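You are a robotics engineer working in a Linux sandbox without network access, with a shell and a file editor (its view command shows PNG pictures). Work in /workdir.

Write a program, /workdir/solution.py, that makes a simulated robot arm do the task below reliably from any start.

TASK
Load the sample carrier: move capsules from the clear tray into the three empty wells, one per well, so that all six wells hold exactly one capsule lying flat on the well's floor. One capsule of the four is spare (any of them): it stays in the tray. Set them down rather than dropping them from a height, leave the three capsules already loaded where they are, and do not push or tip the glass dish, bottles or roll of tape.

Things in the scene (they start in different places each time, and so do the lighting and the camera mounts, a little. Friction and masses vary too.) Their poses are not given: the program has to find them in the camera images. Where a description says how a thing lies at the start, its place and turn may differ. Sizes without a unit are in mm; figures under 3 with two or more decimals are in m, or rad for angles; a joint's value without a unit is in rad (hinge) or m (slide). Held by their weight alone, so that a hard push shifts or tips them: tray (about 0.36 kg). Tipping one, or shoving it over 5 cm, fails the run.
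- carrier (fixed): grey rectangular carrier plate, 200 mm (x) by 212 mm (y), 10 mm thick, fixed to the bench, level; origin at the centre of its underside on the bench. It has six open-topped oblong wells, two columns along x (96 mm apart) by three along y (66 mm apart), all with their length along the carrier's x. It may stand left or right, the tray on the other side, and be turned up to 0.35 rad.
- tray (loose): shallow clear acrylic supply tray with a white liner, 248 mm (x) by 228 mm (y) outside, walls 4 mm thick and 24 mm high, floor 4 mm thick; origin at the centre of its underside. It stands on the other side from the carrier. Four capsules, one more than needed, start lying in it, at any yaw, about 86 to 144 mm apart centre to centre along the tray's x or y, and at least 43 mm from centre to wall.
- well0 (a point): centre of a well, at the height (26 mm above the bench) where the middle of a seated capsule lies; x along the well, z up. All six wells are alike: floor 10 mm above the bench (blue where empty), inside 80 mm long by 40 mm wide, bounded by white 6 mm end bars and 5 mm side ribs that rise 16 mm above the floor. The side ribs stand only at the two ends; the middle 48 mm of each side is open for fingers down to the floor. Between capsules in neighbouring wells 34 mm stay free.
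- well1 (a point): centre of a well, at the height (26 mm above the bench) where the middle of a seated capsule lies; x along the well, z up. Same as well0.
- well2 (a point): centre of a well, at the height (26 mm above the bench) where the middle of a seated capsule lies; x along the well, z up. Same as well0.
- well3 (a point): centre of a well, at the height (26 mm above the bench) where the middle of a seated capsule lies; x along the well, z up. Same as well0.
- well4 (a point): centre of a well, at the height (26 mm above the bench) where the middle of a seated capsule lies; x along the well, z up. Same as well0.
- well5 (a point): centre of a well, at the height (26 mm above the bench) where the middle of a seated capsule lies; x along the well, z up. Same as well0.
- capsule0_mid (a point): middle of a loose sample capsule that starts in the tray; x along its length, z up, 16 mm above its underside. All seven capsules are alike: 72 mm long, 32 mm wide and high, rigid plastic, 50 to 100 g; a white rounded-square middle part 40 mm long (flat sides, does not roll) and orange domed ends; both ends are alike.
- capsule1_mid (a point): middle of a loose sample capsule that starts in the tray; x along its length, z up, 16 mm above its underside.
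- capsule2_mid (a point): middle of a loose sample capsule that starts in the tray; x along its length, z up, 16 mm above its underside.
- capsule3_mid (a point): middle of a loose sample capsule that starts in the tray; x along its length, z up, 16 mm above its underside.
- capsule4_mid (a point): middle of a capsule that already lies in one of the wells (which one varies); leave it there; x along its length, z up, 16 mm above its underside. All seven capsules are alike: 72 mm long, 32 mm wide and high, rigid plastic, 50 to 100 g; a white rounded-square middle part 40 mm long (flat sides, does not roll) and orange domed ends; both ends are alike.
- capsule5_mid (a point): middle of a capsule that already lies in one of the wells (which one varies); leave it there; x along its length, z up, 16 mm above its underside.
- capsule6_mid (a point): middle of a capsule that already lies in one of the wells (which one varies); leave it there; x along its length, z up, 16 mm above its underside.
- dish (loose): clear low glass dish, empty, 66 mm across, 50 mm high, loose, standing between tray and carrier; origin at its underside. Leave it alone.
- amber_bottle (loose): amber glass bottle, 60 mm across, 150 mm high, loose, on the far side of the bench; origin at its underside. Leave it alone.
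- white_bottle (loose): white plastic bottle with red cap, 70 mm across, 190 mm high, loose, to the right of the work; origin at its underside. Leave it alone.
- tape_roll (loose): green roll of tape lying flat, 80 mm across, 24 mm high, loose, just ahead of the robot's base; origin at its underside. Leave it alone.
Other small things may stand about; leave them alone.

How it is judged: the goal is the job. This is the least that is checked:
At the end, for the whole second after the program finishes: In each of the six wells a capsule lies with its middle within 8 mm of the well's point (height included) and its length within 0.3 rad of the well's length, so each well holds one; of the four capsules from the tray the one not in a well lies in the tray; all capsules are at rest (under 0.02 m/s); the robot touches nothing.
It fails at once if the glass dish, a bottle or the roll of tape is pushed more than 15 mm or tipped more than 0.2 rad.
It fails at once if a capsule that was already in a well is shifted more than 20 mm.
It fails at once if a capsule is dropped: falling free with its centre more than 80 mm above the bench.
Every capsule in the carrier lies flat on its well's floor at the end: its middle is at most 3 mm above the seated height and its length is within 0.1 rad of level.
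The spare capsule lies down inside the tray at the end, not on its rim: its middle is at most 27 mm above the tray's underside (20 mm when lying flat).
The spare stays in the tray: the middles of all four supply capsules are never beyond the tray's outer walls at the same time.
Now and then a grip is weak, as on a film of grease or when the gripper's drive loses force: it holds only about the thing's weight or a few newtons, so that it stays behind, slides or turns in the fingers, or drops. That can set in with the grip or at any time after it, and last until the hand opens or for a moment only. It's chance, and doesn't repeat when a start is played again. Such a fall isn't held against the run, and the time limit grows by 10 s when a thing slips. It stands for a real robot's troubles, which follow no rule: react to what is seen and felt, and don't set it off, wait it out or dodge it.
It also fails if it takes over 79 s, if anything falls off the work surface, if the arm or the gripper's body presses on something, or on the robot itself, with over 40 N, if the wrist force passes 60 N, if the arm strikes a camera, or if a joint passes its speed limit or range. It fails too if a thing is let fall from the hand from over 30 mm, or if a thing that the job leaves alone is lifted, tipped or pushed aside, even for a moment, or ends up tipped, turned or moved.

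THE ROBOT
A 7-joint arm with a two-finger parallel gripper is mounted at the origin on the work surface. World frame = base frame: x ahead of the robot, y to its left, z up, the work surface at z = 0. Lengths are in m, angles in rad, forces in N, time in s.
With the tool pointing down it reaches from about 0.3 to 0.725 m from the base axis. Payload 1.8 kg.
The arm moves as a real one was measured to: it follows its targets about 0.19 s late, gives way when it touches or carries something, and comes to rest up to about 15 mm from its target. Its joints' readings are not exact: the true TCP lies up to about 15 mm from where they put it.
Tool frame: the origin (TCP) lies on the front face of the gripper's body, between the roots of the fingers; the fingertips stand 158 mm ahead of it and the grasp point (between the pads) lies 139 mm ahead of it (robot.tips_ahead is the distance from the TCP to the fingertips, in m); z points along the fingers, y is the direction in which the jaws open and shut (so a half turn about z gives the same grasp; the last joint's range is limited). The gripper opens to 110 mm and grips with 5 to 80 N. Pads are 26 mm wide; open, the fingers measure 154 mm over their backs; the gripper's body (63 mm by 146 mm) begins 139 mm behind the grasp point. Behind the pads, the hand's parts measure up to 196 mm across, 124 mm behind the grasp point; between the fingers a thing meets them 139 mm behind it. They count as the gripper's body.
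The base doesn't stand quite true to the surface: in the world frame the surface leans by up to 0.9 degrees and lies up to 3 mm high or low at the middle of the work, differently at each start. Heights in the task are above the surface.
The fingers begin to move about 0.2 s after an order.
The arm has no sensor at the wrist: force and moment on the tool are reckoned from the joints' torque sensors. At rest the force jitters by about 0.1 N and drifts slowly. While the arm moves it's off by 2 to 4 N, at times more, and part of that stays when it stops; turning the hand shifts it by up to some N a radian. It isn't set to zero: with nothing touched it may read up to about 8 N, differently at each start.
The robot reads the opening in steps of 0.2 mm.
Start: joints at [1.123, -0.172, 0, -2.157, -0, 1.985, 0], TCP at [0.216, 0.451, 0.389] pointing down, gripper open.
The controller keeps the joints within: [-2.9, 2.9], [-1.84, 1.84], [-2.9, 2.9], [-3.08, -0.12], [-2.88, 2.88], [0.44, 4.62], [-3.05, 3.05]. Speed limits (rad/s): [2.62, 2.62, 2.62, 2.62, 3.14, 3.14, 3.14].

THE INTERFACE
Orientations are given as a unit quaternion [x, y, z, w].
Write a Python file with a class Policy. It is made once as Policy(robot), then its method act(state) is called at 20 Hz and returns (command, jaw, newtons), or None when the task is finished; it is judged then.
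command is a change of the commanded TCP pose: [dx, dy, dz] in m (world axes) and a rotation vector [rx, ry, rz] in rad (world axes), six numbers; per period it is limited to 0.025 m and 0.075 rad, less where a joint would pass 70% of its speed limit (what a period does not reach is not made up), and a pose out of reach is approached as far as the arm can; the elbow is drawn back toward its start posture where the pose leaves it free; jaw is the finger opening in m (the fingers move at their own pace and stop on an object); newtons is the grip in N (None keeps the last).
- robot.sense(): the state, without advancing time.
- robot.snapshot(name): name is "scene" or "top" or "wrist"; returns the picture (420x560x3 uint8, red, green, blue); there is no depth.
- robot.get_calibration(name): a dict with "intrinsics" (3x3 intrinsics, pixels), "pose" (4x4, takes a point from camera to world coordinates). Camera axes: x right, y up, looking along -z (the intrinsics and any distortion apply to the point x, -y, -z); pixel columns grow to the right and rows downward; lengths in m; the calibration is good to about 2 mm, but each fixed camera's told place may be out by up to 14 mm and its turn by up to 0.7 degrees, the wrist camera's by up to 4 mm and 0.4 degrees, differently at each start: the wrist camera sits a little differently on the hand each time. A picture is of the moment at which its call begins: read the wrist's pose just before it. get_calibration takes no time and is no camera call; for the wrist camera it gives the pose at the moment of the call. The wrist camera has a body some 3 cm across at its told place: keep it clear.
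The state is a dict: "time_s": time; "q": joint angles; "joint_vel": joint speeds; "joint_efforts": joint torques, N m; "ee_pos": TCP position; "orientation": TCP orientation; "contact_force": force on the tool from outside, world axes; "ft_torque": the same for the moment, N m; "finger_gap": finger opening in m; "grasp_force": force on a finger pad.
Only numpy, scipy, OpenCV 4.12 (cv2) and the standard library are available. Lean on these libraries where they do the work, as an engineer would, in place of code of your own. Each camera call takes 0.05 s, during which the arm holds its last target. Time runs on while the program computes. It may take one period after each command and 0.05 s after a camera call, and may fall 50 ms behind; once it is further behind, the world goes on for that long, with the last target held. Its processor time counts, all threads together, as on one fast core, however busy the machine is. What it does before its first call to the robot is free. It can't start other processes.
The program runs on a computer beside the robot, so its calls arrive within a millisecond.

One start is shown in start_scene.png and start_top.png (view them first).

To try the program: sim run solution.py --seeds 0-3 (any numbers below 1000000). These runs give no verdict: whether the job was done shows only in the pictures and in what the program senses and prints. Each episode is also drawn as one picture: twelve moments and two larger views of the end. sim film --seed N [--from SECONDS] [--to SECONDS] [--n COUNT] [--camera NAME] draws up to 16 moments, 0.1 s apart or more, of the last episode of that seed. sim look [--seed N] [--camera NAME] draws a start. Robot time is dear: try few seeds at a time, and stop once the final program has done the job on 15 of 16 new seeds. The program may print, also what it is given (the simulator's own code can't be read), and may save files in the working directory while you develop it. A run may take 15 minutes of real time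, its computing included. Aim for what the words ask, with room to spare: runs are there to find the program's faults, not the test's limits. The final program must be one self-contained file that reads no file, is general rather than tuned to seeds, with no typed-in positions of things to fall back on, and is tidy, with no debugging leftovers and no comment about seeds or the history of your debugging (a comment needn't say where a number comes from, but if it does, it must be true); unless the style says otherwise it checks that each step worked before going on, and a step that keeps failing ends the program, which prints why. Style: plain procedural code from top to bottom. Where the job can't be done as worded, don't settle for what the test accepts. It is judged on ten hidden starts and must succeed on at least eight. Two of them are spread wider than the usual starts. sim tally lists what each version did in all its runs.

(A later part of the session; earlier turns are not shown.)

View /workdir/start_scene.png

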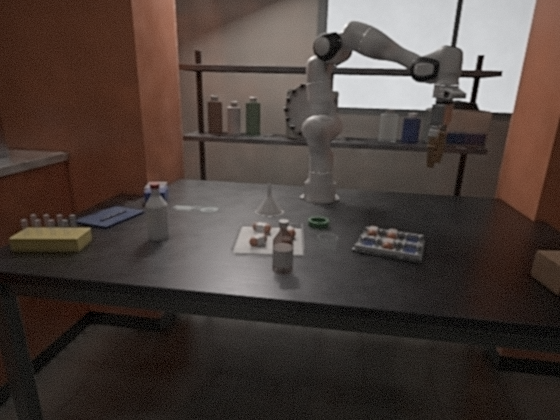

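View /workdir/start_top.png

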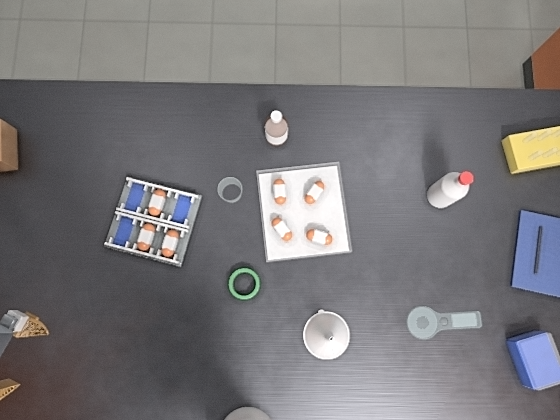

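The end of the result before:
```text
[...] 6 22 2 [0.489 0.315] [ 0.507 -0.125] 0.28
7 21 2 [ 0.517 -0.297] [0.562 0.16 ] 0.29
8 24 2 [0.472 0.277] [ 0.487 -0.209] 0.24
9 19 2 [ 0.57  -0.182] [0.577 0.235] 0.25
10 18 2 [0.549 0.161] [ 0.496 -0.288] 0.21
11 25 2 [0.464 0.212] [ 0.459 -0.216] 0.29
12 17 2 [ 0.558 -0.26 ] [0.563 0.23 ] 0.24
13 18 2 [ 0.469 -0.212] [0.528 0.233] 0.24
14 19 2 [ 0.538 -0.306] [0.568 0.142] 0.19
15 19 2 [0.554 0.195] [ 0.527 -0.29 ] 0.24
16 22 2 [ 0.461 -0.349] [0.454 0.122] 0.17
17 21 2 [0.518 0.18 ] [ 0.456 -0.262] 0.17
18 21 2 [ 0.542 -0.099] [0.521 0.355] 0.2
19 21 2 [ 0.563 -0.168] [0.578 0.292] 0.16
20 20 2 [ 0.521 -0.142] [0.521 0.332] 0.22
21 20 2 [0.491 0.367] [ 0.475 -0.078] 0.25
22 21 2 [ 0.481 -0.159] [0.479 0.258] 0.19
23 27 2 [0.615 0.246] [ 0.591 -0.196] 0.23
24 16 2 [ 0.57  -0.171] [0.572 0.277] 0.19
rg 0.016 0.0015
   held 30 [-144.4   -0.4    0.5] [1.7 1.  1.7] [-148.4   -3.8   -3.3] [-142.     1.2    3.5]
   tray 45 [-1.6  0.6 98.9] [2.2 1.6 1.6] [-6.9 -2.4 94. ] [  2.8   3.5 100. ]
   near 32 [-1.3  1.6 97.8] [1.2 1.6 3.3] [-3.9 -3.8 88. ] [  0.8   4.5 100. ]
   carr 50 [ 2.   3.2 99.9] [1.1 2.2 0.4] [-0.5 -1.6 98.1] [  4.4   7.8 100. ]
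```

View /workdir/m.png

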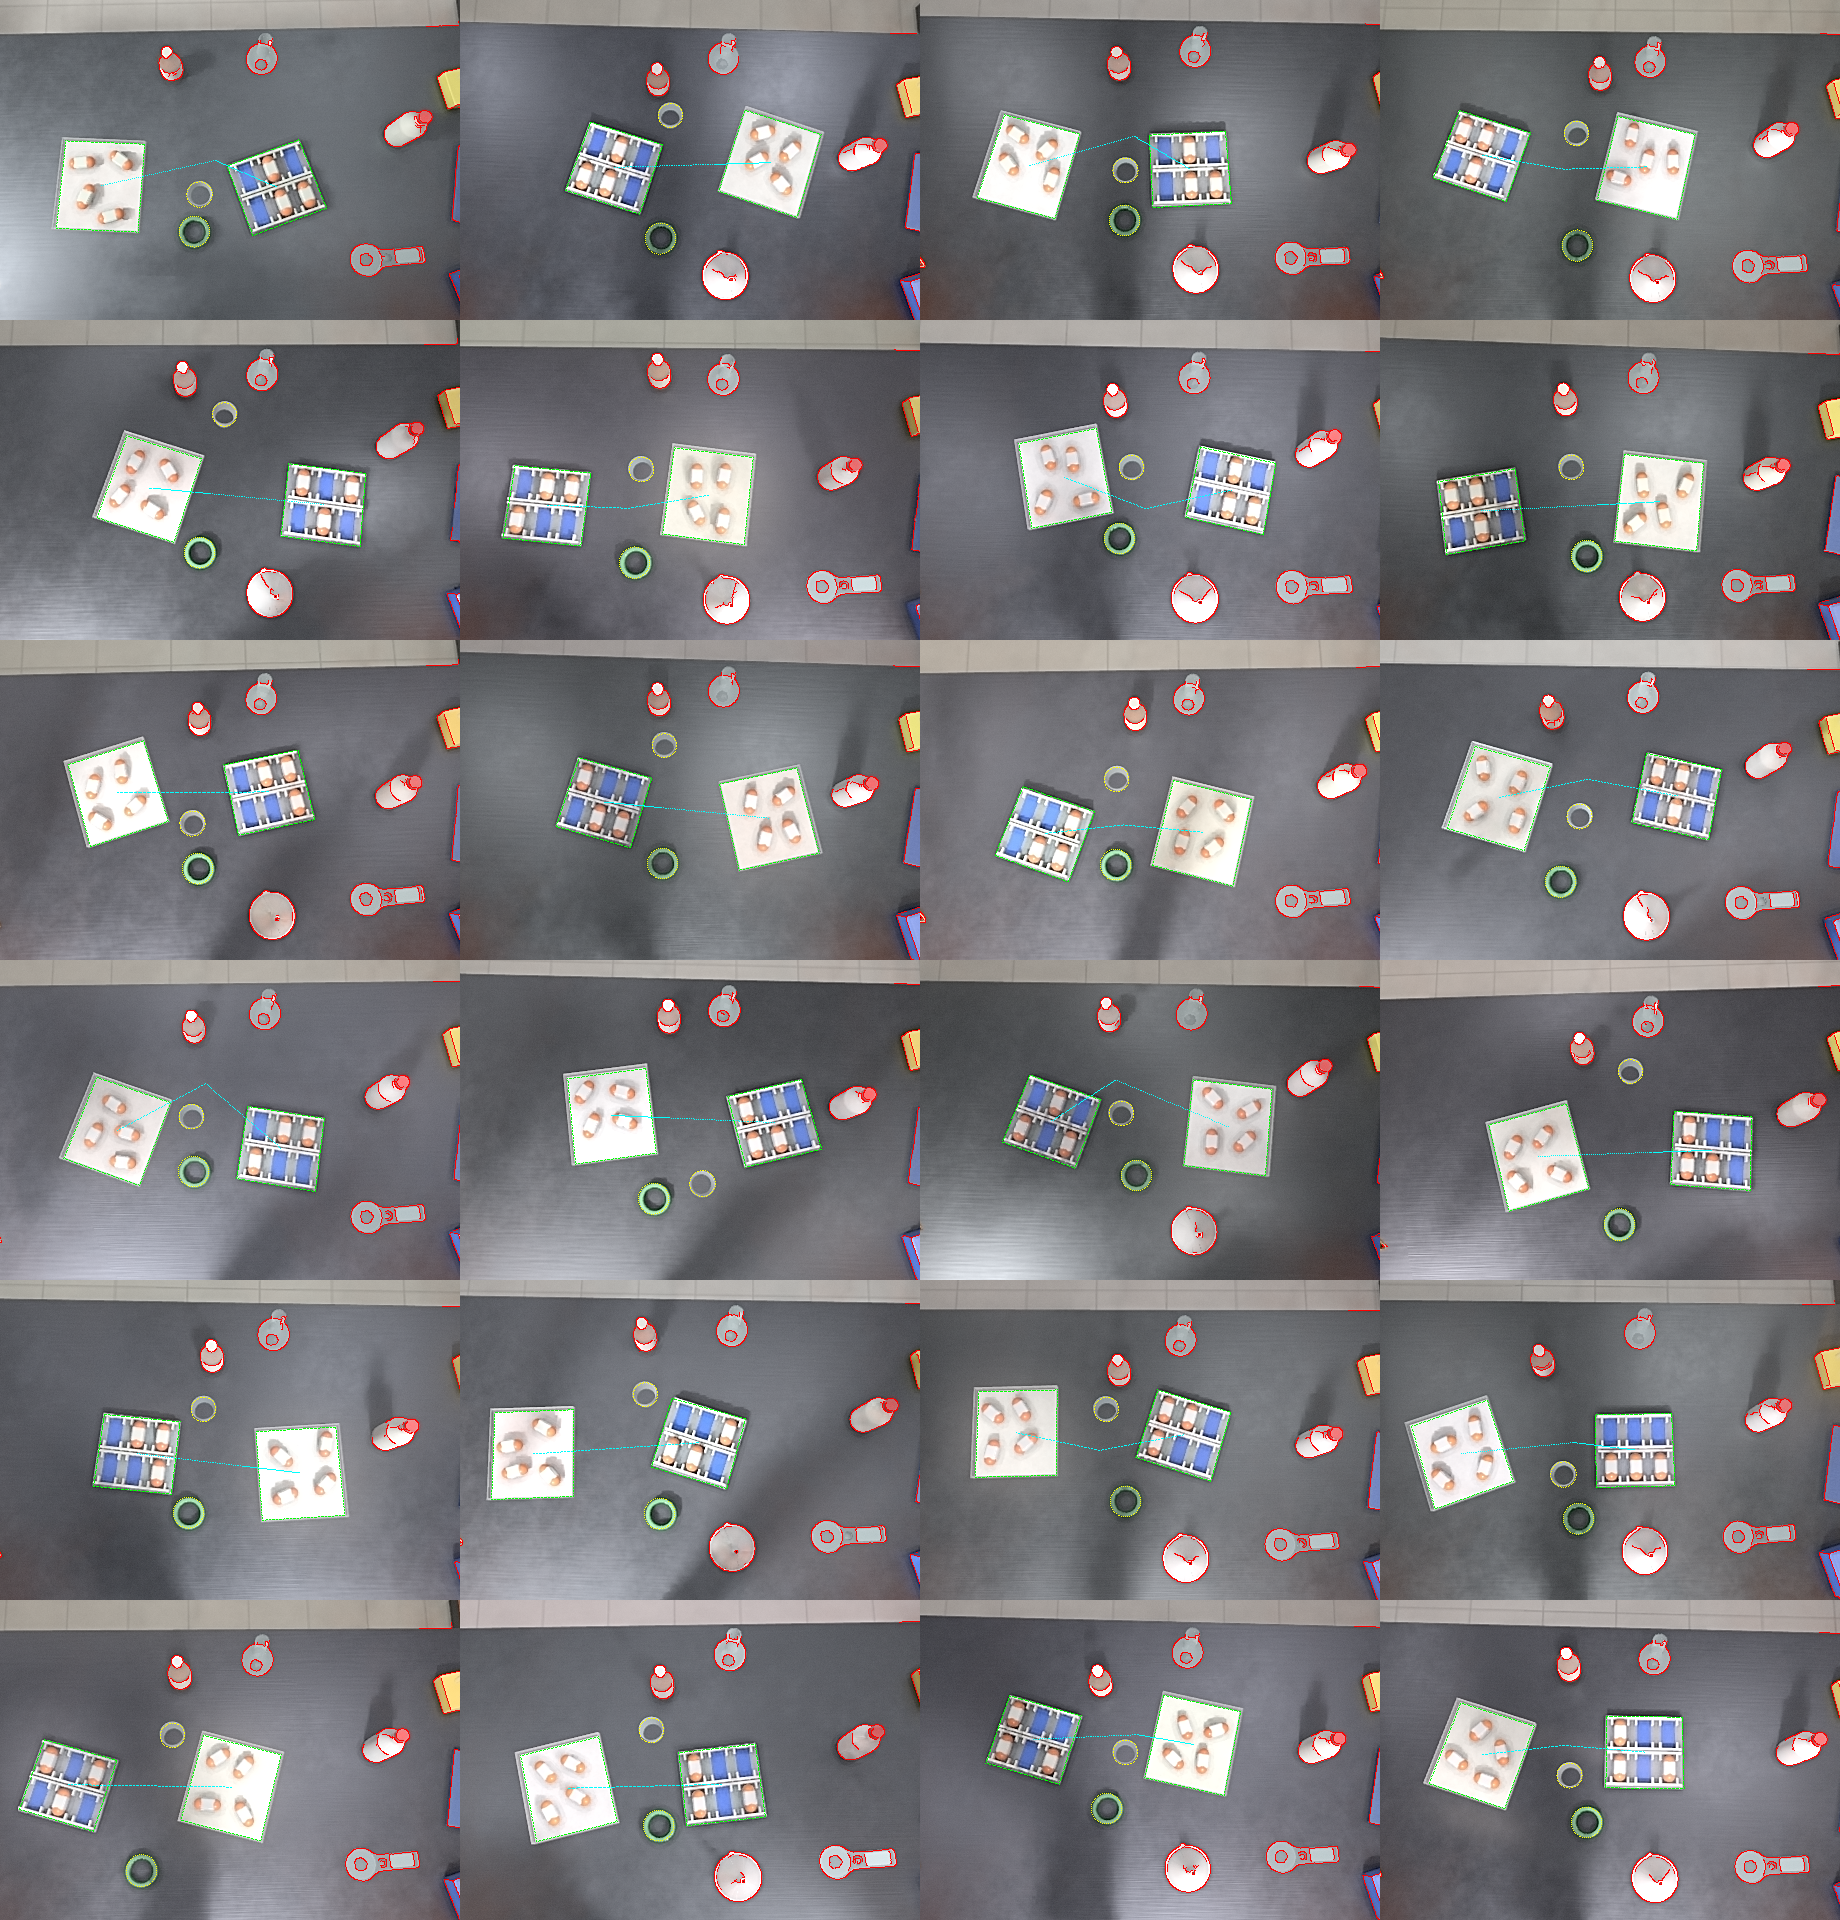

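```bash
cd /workdir; mkdir -p d/old; mv d/run_* d/old/; cat > fault.py <<'E'

# ---- forced faults (test copy only)
_F=dict(n=0,until=-1,armed=None,calls=0)
_transfer=transfer
def transfer(arm,bench,grasp):
    _F['n']+=1; _F['calls']=0; _F['f']=FAULTS.get(_F['n']); _F['bench']=bench; _F['armed']=_F['f'] and _F['f'][0] in('drop','lift'); _F['y0']=grasp.capsule[1,3]
    if _F['f'] and _F['f'][0]=='ends': grasp.turn=np.pi/2; grasp.opening=.092; grasp.width=.072; grasp.shift=0
    return (yield from _transfer(arm,bench,grasp))
_gg=grasp_goal
def grasp_goal(b,g,c):
    r=_gg(b,g,c); _F['calls']+=1
    if _F['calls']==2 and _F['f'] and _F['f'][0]=='tilt': r[4]=_F['f'][1]; r[2]+=.002
    return r
_P2=Policy
class Policy(_P2):
    def act(s,st):
        r=_P2.act(s,st)
        if r is None: return r
        if _F['armed'] and r[1]==0 and st['grasp_force']>10:
            h=hand_reading(st); f=_F['f']
            if (f[0]=='lift' and h[2]>f[1]) or (f[0]=='drop' and (h[1]-_F['y0'])/(_F['bench'].carrier[1,3]-_F['y0'])>f[1]):
                _F['armed']=False; _F['until']=st['time_s']+.2; _p('FORCED DROP',h)
        if st['time_s']<_F['until']: r=(r[0],.04,r[2])
        return r
E
mk(){ (cat solution.py tail.py; echo "FAULTS=$2"; cat fault.py) > $1.py; }
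mk fa "{1:('drop',.35),3:('lift',.05)}"; mk fb "{1:('drop',.7),3:('drop',.8)}"; mk fc "{1:('tilt',.45),2:('tilt',-.6),3:('tilt',.25)}"; mk fd "{1:('drop',.3),2:('ends',)}"
(sim run fa.py --seeds 7 > a.log 2>&1 & sim run fb.py --seeds 8 > b.log 2>&1 & sim run fc.py --seeds 9 > c.log 2>&1 & sim run fd.py --seeds 12 > e.log 2>&1 & wait); cat a.log b.log c.log e.log
```

```text
seed 7: ran (67.17 s, 0.27 s of it while the program computed)
  peaks (forces smoothed over 0.04 s; joint_speed as a share of its limit): {'wrist_N': 8.0, 'joint_speed': 0.61}
  printed:
    No well filled: the capsule slipped out of the fingers.
    No well filled: the capsule slipped out of the fingers.
    All six wells are loaded.
    The spare lies in the tray.
    log 988_3452
seed 7 drawn, picture: /workdir/pics/film_8_7.png
1 run
seed 8: ran (53.18 s, 0.23 s of it while the program computed)
  peaks (forces smoothed over 0.04 s; joint_speed as a share of its limit): {'wrist_N': 10.53, 'joint_speed': 0.38}
  printed:
    No well filled: the capsule slipped out of the fingers.
    All six wells are loaded.
    The spare lies in the tray.
    log 988_9722
seed 8 drawn, picture: /workdir/pics/film_9_8.png
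1 run
seed 9: ran (53.25 s, 0.35 s of it while the program computed)
  peaks (forces smoothed over 0.04 s; joint_speed as a share of its limit): {'wrist_N': 6.72, 'joint_speed': 0.69}
  printed:
    All six wells are loaded.
    The spare lies in the tray.
    log 988_9494
seed 9 drawn, picture: /workdir/pics/film_10_9.png
1 run
seed 12: ran (70.75 s, 0.3 s of it while the program computed)
  peaks (forces smoothed over 0.04 s; joint_speed as a share of its limit): {'wrist_N': 7.92, 'joint_speed': 0.44}
  printed:
    No well filled: the capsule slipped out of the fingers.
    No well filled: the capsule's sides were blocked, so it was moved by its ends.
    All six wells are loaded.
    The spare lies in the tray.
    log 988_4646
seed 12 drawn, picture: /workdir/pics/film_7_12.png
1 run
```

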